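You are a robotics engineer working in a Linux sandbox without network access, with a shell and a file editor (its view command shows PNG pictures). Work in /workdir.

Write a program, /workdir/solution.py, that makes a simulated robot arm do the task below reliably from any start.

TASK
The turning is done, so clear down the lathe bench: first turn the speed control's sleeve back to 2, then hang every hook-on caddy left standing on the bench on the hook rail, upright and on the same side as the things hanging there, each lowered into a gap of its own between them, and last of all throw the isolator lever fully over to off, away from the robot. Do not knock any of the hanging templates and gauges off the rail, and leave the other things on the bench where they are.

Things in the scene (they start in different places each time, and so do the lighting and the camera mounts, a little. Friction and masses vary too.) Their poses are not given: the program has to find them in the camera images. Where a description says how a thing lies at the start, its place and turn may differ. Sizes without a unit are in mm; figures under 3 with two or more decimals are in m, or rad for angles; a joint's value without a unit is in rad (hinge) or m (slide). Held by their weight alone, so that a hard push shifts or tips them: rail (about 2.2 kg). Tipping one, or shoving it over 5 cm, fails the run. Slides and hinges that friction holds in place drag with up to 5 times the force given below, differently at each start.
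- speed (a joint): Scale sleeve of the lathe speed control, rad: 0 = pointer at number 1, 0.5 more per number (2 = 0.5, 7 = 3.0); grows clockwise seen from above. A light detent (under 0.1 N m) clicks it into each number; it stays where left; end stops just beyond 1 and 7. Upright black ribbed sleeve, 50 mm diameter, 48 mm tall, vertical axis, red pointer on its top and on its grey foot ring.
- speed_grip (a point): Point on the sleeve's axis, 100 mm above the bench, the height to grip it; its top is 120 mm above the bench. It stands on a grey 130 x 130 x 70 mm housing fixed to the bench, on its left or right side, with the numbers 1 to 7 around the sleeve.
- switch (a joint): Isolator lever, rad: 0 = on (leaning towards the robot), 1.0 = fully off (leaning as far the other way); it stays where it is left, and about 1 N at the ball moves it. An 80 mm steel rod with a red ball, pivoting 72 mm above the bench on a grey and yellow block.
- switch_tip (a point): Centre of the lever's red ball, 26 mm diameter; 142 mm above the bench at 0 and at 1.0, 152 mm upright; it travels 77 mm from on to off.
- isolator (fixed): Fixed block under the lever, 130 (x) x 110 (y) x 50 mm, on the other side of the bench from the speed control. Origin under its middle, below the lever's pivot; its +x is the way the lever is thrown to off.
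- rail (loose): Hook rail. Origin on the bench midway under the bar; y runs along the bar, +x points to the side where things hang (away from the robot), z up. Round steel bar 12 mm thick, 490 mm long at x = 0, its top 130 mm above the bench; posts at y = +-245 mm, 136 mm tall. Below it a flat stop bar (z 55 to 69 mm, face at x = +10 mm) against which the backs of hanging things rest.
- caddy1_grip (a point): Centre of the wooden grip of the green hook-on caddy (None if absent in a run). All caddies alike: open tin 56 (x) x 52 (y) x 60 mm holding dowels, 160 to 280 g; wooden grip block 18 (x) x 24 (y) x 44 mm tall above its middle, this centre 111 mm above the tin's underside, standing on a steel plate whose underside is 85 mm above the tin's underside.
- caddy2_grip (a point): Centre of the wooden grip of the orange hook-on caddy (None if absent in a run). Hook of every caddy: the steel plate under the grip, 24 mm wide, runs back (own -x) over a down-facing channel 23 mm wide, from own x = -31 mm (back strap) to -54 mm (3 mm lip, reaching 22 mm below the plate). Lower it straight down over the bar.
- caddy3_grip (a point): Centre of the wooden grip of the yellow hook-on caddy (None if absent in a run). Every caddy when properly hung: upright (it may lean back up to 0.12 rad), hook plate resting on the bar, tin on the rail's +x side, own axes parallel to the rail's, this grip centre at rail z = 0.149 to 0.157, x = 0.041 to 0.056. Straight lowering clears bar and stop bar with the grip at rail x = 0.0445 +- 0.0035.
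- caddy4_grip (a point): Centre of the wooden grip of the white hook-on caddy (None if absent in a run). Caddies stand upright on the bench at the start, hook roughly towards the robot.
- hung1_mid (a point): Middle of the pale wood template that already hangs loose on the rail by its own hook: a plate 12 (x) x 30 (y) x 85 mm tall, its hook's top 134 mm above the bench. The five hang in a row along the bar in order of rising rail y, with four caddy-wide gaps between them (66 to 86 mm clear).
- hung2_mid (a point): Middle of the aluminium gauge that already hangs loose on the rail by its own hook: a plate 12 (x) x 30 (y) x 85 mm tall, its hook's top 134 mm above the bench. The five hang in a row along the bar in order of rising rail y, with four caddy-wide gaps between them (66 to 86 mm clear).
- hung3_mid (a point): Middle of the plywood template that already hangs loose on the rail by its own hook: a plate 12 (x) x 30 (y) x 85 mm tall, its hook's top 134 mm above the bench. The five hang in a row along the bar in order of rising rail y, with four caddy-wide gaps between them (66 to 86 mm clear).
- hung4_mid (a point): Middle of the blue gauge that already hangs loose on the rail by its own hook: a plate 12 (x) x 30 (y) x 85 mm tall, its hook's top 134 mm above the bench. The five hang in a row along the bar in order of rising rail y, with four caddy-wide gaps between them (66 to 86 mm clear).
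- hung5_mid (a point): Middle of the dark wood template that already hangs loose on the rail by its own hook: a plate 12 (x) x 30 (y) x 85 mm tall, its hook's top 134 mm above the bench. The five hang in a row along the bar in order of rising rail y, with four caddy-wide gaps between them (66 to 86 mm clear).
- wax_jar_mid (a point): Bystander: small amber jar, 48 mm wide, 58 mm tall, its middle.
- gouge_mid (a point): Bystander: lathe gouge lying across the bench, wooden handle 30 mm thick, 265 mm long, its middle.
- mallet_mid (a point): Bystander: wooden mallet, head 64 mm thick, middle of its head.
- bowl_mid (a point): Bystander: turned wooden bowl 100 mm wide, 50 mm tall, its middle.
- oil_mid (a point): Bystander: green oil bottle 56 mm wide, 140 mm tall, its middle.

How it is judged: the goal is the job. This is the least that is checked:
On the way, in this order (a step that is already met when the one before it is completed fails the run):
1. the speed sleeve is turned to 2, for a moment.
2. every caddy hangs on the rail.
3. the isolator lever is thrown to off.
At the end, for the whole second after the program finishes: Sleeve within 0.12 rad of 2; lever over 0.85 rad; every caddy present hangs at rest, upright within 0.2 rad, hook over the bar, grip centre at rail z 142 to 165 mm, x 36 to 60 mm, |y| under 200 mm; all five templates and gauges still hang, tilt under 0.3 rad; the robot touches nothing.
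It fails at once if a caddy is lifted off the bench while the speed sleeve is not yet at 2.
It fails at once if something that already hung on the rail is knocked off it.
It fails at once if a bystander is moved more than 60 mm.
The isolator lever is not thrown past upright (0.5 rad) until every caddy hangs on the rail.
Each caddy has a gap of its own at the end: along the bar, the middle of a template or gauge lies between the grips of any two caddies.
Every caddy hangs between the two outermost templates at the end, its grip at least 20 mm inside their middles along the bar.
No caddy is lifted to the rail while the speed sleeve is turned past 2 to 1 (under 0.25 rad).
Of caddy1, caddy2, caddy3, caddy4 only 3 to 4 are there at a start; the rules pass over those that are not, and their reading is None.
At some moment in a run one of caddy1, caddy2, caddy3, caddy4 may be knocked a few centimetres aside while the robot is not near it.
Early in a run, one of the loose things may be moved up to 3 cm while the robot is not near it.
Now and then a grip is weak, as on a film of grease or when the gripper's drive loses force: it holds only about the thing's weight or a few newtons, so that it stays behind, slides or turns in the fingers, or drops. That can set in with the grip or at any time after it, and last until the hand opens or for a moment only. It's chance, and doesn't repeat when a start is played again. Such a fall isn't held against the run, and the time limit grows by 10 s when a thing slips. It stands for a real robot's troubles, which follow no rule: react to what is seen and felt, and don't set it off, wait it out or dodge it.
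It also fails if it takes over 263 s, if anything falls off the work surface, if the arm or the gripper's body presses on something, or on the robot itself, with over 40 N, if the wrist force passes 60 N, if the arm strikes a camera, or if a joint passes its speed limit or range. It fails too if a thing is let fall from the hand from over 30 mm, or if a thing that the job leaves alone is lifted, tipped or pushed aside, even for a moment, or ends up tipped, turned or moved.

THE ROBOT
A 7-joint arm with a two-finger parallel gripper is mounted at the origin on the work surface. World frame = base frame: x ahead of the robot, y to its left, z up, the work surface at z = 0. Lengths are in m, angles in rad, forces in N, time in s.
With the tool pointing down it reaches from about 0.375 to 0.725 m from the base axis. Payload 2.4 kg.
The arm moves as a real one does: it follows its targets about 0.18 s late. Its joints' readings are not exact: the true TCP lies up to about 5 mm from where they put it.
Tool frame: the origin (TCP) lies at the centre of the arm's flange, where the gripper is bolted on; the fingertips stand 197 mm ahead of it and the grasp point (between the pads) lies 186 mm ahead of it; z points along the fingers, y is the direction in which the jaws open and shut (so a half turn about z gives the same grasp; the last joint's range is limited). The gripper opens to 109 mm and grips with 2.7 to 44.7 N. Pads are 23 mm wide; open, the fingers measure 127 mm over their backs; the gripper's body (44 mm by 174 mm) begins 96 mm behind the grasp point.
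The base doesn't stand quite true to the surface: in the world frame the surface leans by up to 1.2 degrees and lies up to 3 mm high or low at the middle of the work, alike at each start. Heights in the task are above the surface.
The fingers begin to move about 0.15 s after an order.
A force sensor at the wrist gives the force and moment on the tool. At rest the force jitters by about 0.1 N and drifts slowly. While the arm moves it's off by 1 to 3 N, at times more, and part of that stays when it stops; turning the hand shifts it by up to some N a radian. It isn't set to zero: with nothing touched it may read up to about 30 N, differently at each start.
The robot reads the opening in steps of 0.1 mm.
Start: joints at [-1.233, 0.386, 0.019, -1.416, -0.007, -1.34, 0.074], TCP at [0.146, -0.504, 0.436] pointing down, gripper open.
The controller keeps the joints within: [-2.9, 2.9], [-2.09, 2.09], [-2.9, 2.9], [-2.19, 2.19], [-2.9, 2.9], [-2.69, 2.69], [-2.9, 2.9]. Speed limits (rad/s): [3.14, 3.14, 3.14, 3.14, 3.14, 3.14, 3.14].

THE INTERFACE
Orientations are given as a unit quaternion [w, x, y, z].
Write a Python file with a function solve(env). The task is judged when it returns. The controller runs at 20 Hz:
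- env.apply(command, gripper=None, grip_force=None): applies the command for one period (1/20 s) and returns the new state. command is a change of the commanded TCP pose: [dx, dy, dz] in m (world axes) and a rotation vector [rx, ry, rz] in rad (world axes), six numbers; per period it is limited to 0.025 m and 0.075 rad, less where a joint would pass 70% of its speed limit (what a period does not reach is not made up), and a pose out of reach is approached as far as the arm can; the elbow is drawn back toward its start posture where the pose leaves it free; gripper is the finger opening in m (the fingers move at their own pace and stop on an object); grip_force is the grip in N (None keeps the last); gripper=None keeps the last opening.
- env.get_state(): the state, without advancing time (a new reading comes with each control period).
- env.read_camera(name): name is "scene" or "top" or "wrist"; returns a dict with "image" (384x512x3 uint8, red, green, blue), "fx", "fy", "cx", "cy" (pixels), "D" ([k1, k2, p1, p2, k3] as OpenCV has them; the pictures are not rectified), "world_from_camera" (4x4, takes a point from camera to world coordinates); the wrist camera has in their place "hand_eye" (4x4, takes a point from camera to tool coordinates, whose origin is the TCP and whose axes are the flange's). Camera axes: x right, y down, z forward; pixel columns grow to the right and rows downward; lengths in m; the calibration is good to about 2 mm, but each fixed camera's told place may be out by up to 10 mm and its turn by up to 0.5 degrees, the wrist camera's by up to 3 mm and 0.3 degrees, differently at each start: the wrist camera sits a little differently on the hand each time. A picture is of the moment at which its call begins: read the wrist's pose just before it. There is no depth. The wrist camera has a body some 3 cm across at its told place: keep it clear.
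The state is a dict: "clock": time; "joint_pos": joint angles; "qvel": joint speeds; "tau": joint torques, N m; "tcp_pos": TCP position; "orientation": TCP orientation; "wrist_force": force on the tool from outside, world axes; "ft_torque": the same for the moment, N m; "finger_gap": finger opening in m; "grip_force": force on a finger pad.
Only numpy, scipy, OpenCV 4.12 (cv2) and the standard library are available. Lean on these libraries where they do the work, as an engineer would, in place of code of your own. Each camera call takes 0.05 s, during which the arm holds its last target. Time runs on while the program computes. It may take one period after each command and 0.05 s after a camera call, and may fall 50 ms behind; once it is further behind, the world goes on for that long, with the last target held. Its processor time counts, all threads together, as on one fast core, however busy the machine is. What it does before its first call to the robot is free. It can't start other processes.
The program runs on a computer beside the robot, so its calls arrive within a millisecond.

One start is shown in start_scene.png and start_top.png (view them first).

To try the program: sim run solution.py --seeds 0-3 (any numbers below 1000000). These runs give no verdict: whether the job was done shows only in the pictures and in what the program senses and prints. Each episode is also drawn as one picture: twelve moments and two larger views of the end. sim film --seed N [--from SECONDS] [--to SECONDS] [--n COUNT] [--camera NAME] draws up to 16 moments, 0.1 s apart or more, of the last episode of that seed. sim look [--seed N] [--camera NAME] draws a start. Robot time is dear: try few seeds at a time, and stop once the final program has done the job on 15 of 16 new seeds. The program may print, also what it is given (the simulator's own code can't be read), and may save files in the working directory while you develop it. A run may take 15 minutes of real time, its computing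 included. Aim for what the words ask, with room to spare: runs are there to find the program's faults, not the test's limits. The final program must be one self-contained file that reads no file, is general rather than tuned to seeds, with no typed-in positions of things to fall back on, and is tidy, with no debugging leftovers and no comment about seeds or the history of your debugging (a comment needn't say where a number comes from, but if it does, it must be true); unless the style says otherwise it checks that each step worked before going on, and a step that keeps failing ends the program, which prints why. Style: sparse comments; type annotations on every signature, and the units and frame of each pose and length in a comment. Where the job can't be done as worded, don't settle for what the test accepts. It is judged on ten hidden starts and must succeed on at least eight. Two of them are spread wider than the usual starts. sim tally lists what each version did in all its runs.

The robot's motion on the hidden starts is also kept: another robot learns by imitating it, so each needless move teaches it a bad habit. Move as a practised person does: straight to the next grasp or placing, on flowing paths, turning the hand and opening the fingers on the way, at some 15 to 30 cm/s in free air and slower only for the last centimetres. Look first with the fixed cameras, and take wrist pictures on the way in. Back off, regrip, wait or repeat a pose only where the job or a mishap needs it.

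View /workdir/start_scene.png

View /workdir/start_top.png

```bash
cd /workdir; ls -la; sim --help; sim run --help; sim look --help; sim film --help; nproc; python3 -c "import sys,numpy,scipy,cv2;print(sys.version,numpy.__version__,scipy.__version__,cv2.__version__)"
```

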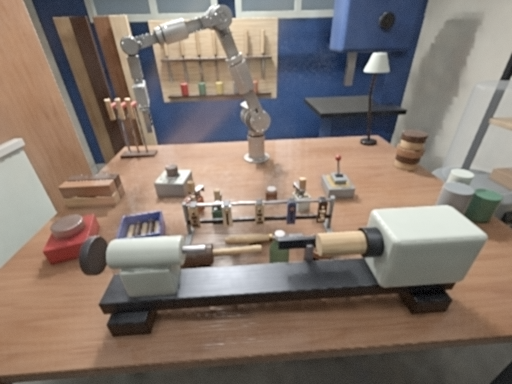

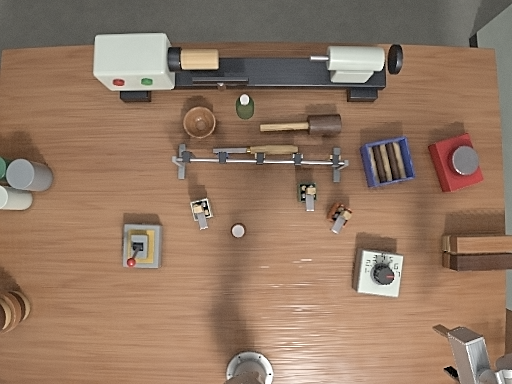

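```text
total 552
drwxr-xr-x  3 agent agent   4096 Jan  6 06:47 .
drwxr-xr-x 23 root  root    4096 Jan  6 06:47 ..
drwxr-xr-x  2 agent agent   4096 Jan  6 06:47 pics
-rw-r--r--  1 agent agent 268900 Jan  1  1970 start_scene.png
-rw-r--r--  1 agent agent 282115 Jan  1  1970 start_top.png
usage: sim [-h] {run,look,film,tally} ...

positional arguments:
  {run,look,film,tally}

options:
  -h, --help            show this help message and exit
usage: sim run [-h] [--seeds SEEDS] [--film] program

positional arguments:
  program

options:
  -h, --help     show this help message and exit
  --seeds SEEDS
  --film
usage: sim look [-h] [--seed SEED] [--camera CAMERA]

options:
  -h, --help       show this help message and exit
  --seed SEED
  --camera CAMERA
usage: sim film [-h] [--seed SEED] [--from START] [--to STOP] [--n N]
                [--camera CAMERA]

options:
  -h, --help       show this help message and exit
  --seed SEED
  --from START
  --to STOP
  --n N
  --camera CAMERA
4
3.13.15 (main, Aug  5 2026, 12:25:43) [GCC 15.3.0] 2.3.5 1.16.1 4.12.0
```

```bash
cd /workdir; for s in 0 1 2 3 4 5; do sim look --seed $s --camera top; done; sim look --seed 0 --camera scene; sim look --seed 0 --camera wrist; sim look --seed 0; ls -la pics .; sim tally
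```

```bash
cd /workdir; mkdir -p dev; python3 -c "
import cv2
a=cv2.imread('start_top.png');cv2.imwrite('dev/a.png',cv2.resize(a[90:320,100:430],None,fx=4,fy=4,interpolation=cv2.INTER_CUBIC))
a=cv2.imread('start_scene.png');cv2.imwrite('dev/b.png',cv2.resize(a[140:270,140:370],None,fx=6,fy=6,interpolation=cv2.INTER_CUBIC))"
```

View /workdir/dev/a.png

View /workdir/dev/b.png

```text
picture: /workdir/pics/look_1.png
picture: /workdir/pics/look_2.png
picture: /workdir/pics/look_3.png
picture: /workdir/pics/look_4.png
picture: /workdir/pics/look_5.png
picture: /workdir/pics/look_6.png
picture: /workdir/pics/look_7.png
picture: /workdir/pics/look_8.png
picture: /workdir/pics/look_9.png
.:
total 552
drwxr-xr-x  3 agent agent   4096 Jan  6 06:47 .
drwxr-xr-x 23 root  root    4096 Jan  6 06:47 ..
drwxr-xr-x  2 agent agent   4096 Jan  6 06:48 pics
-rw-r--r--  1 agent agent 268900 Jan  1  1970 start_scene.png
-rw-r--r--  1 agent agent 282115 Jan  1  1970 start_top.png

pics:
total 2452
drwxr-xr-x 2 agent agent   4096 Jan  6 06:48 .
drwxr-xr-x 3 agent agent   4096 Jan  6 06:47 ..
-rw-r--r-- 1 agent agent 277826 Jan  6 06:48 look_1.png
-rw-r--r-- 1 agent agent 279061 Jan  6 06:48 look_2.png
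-rw-r--r-- 1 agent agent 284444 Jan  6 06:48 look_3.png
-rw-r--r-- 1 agent agent 282566 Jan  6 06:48 look_4.png
-rw-r--r-- 1 agent agent 282102 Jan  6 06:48 look_5.png
-rw-r--r-- 1 agent agent 288663 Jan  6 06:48 look_6.png
-rw-r--r-- 1 agent agent 263527 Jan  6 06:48 look_7.png
-rw-r--r-- 1 agent agent 262831 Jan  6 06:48 look_8.png
-rw-r--r-- 1 agent agent 263527 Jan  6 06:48 look_9.png
no runs yet
```

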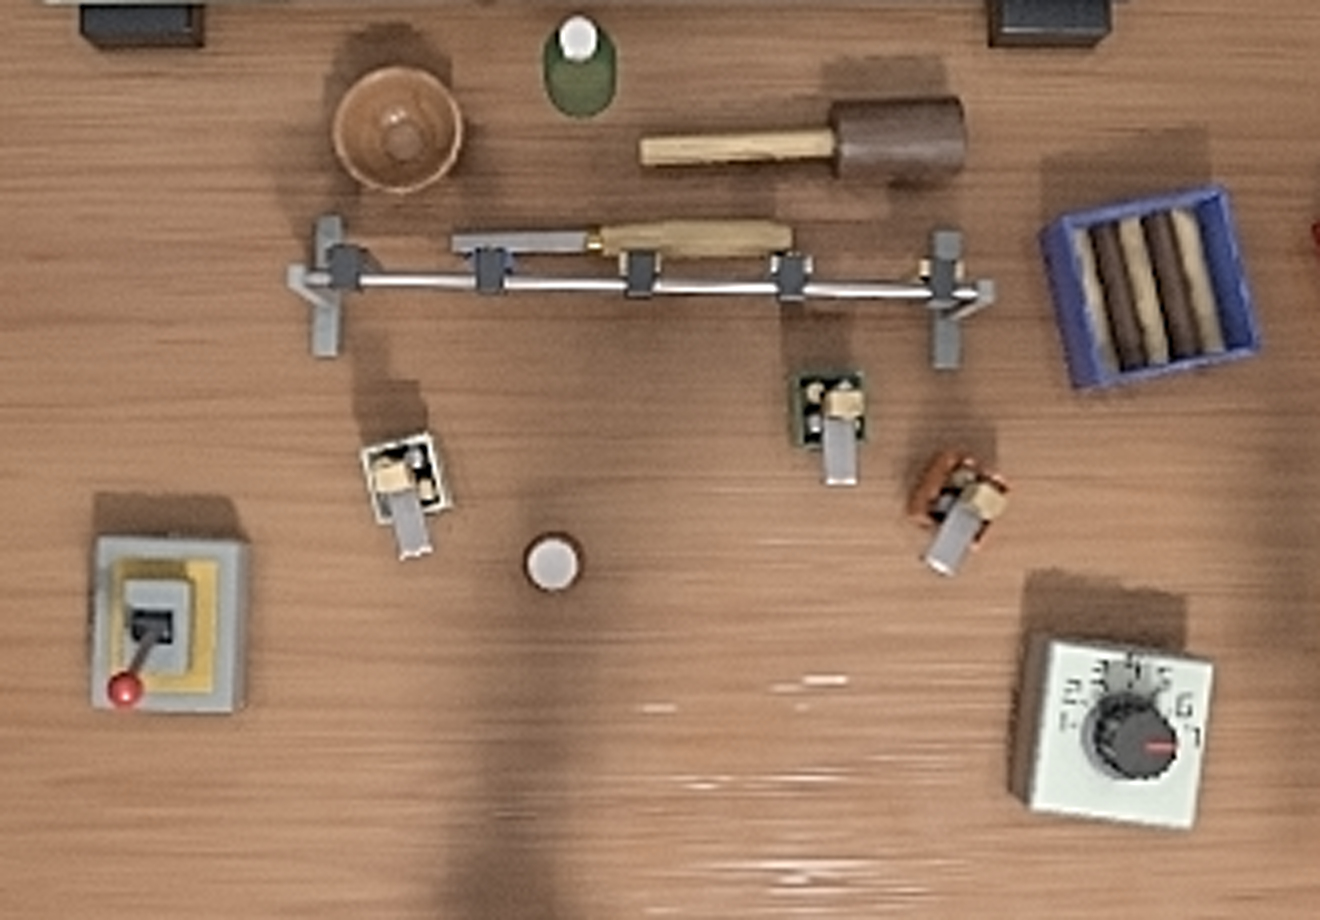

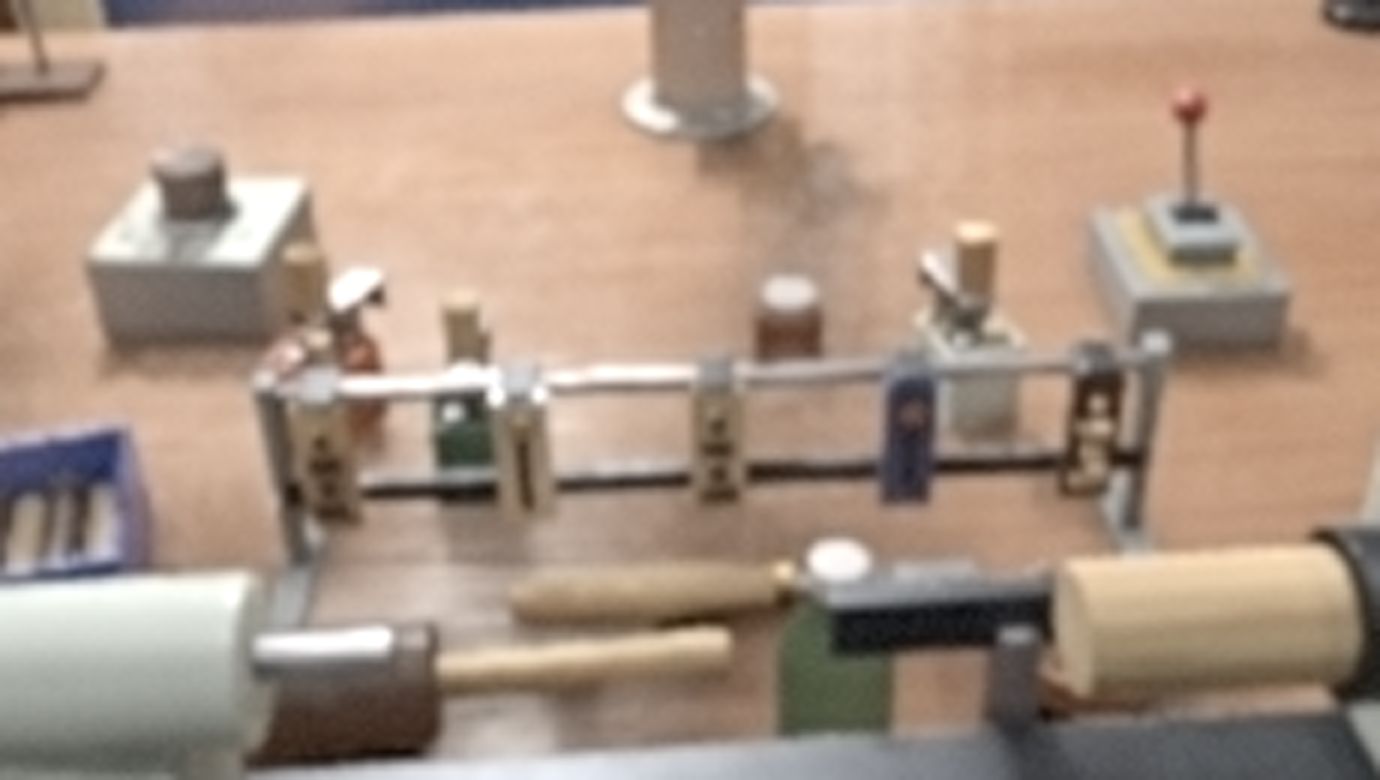

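```bash
cd /workdir; python3 -c "
import cv2,numpy as np
im=[cv2.imread(f'pics/look_{i}.png') for i in range(1,10)]
print([i.shape for i in im])
c=[cv2.resize(i[70:330,70:450],None,fx=2,fy=2,interpolation=cv2.INTER_CUBIC) for i in im[:6]]
cv2.imwrite('dev/a.png',np.vstack([np.hstack(c[0:2]),np.hstack(c[2:4]),np.hstack(c[4:6])]))
cv2.imwrite('dev/b.png',np.hstack(im[6:8]))"
```

View /workdir/dev/a.png

View /workdir/dev/b.png

```text
[(384, 512, 3), (384, 512, 3), (384, 512, 3), (384, 512, 3), (384, 512, 3), (384, 512, 3), (384, 512, 3), (384, 512, 3), (384, 512, 3)]
```

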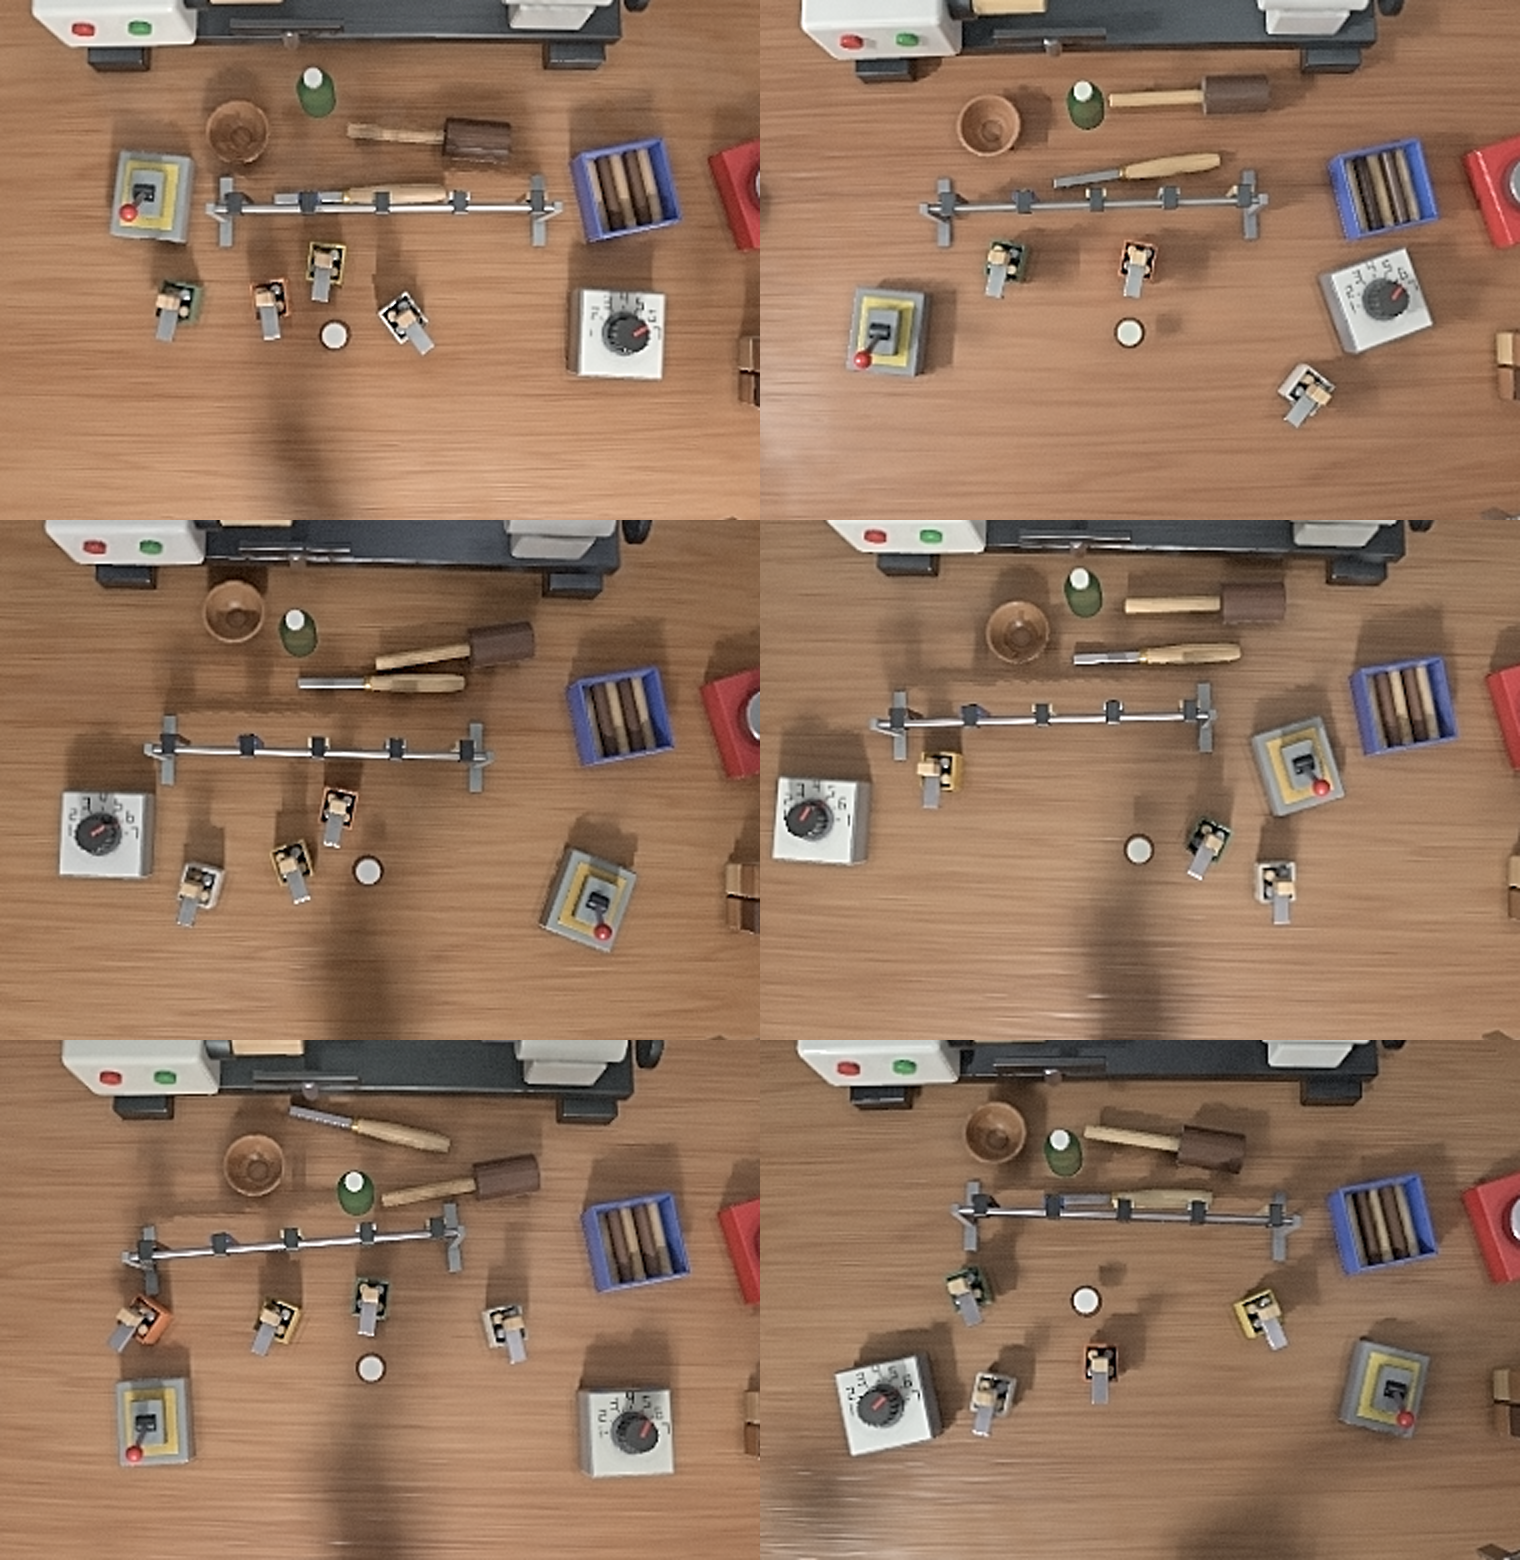

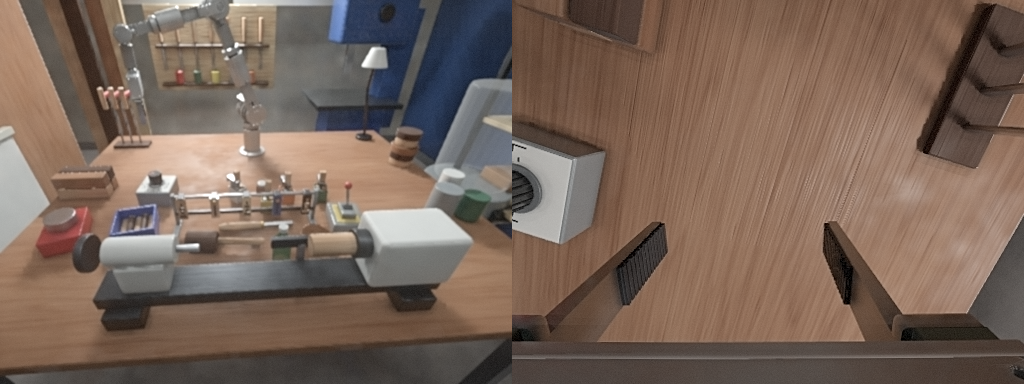

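```bash
cd /workdir; mkdir -p dev/data; cat > dev/probe0.py <<'E'
import numpy as np, pickle, time, os
def solve(env):
    s=env.get_state()
    d={n:env.read_camera(n) for n in ('top','scene','wrist')}
    d['state']=s
    k=len(os.listdir('/workdir/dev/data'))
    pickle.dump(d,open(f'/workdir/dev/data/start_{k}_{int(time.time()*1000)%100000}.pkl','wb'))
    np.set_printoptions(precision=4,suppress=True)
    print(s)
    for n in ('top','scene','wrist'):
        print(n,{k:v for k,v in d[n].items() if k!='image'})
E
time sim run dev/probe0.py --seeds 0-1; ls dev/data pics; sim tally
```

```text
seed 0: ran (1.45 s)
  peaks (forces smoothed over 0.04 s; joint_speed as a share of its limit): {'wrist_N': 0.04, 'joint_speed': 0.0}
  printed:
    {'clock': 0.0, 'joint_pos': array([-1.2353,  0.3857,  0.0219, -1.4192, -0.0047, -1.3378,  0.0754]), 'qvel': array([-0.0003, -0.0007, -0.0004, -0.0002,  0.0009,  0.0015, -0.0004]), 'tau': array([  0.0865, -24.16  ,  -1.0588,   8.4568,  -0.3815,  -0.0829,
             0.0236]), 'tcp_pos': array([ 0.1467, -0.5038,  0.4346]), 'orientation': array([-0.0018,  0.7993, -0.6009,  0.0005]), 'wrist_force': array([  6.0531,  11.6967, -19.5961]), 'ft_torque': array([ 0.3976, -0.0167,  0.1112]), 'grip_force': 0.0, 'finger_gap': 0.108875}
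    top {'fx': 398.6647271915671, 'fy': 398.6647271915671, 'cx': 253.4579301109635, 'cy': 190.35135161281323, 'D': array([-0.1111,  0.    ,  0.    ,  0.    ,  0.    ]), 'world_from_camera': array([[-0.0102, -0.9971,  0.0748,  0.4979],
           [-0.9999,  0.0094, -0.0102, -0.0187],
           [ 0.0095, -0.0749, -0.9971,  1.2445],
           [ 0.    ,  0.    ,  0.    ,  1.    ]])}
    scene {'fx': 254.7926057511187, 'fy': 254.7926057511187, 'cx': 255.73816864716778, 'cy': 193.03720565257126, 'D': array([0.0011, 0.    , 0.    , 0.    , 0.    ]), 'world_from_camera': array([[ 0.0735,  0.551 , -0.8313,  1.3438],
           [ 0.9973, -0.04  ,  0.0616, -0.0734],
           [ 0.0007, -0.8335, -0.5525,  0.6194],
           [ 0.    ,  0.    ,  0.    ,  1.    ]])}
    wrist {'fx': 275.43381310050245, 'fy': 275.43381310050245, 'cx': 256.1309388884187, 'cy': 191.50062391338912, 'D': array([-0.01,  0.  ,  0.  ,  0.  ,  0.  ]), 'hand_eye': array([[ 0.0001, -0.963 , -0.2694,  0.0804],
           [ 1.    ,  0.    ,  0.0002,  0.0159],
           [-0.0001, -0.2694,  0.963 ,  0.0198],
           [ 0.    ,  0.    ,  0.    ,  1.    ]])}
seed 1: ran (1.45 s)
  peaks (forces smoothed over 0.04 s; joint_speed as a share of its limit): {'wrist_N': 0.04, 'joint_speed': 0.0}
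  printed:
    {'clock': 0.0, 'joint_pos': array([-1.2353,  0.3857,  0.0219, -1.4193, -0.0047, -1.3378,  0.0754]), 'qvel': array([-0.0003, -0.0005,  0.0007,  0.0003,  0.001 ,  0.001 , -0.0002]), 'tau': array([  0.0899, -24.1344,  -1.0465,   8.4873,  -0.3587,  -0.0731,
             0.0232]), 'tcp_pos': array([ 0.1467, -0.5038,  0.4346]), 'orientation': array([-0.0018,  0.7993, -0.6009,  0.0005]), 'wrist_force': array([  1.7592, -11.1062,  -5.0519]), 'ft_torque': array([ 0.0309, -0.016 ,  0.0321]), 'grip_force': 0.0, 'finger_gap': 0.108875}
    top {'fx': 398.6647271915671, 'fy': 398.6647271915671, 'cx': 253.4579301109635, 'cy': 190.35135161281323, 'D': array([-0.1111,  0.    ,  0.    ,  0.    ,  0.    ]), 'world_from_camera': array([[-0.02  , -0.9962,  0.0849,  0.4755],
           [-0.9998,  0.0197, -0.0043, -0.0065],
           [ 0.0026, -0.085 , -0.9964,  1.2624],
           [ 0.    ,  0.    ,  0.    ,  1.    ]])}
    scene {'fx': 254.7926057511187, 'fy': 254.7926057511187, 'cx': 255.73816864716778, 'cy': 193.03720565257126, 'D': array([0.0011, 0.    , 0.    , 0.    , 0.    ]), 'world_from_camera': array([[ 0.1085,  0.5253, -0.844 ,  1.3483],
           [ 0.9941, -0.0554,  0.0934, -0.094 ],
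           [ 0.0023, -0.8491, -0.5282,  0.5773],
           [ 0.    ,  0.    ,  0.    ,  1.    ]])}
    wrist {'fx': 275.43381310050245, 'fy': 275.43381310050245, 'cx': 256.1309388884187, 'cy': 191.50062391338912, 'D': array([-0.01,  0.  ,  0.  ,  0.  ,  0.  ]), 'hand_eye': array([[ 0.0001, -0.963 , -0.2694,  0.0804],
           [ 1.    ,  0.    ,  0.0002,  0.0159],
           [-0.0001, -0.2694,  0.963 ,  0.0197],
           [ 0.    ,  0.    ,  0.    ,  1.    ]])}
2 run
dev/data:
start_0_23896.pkl
start_1_24012.pkl

pics:
look_1.png
look_2.png
look_3.png
look_4.png
look_5.png
look_6.png
look_7.png
look_8.png
look_9.png
version 1, dev/probe0.py: 2 runs, on seeds 0-1; peak wrist force 0 N, highest fall 0 mm, largest shift of a thing to be left alone 0 mm
The program as it stands hasn't run.

real	0m4.119s
user	0m0.041s
sys	0m0.004s
```

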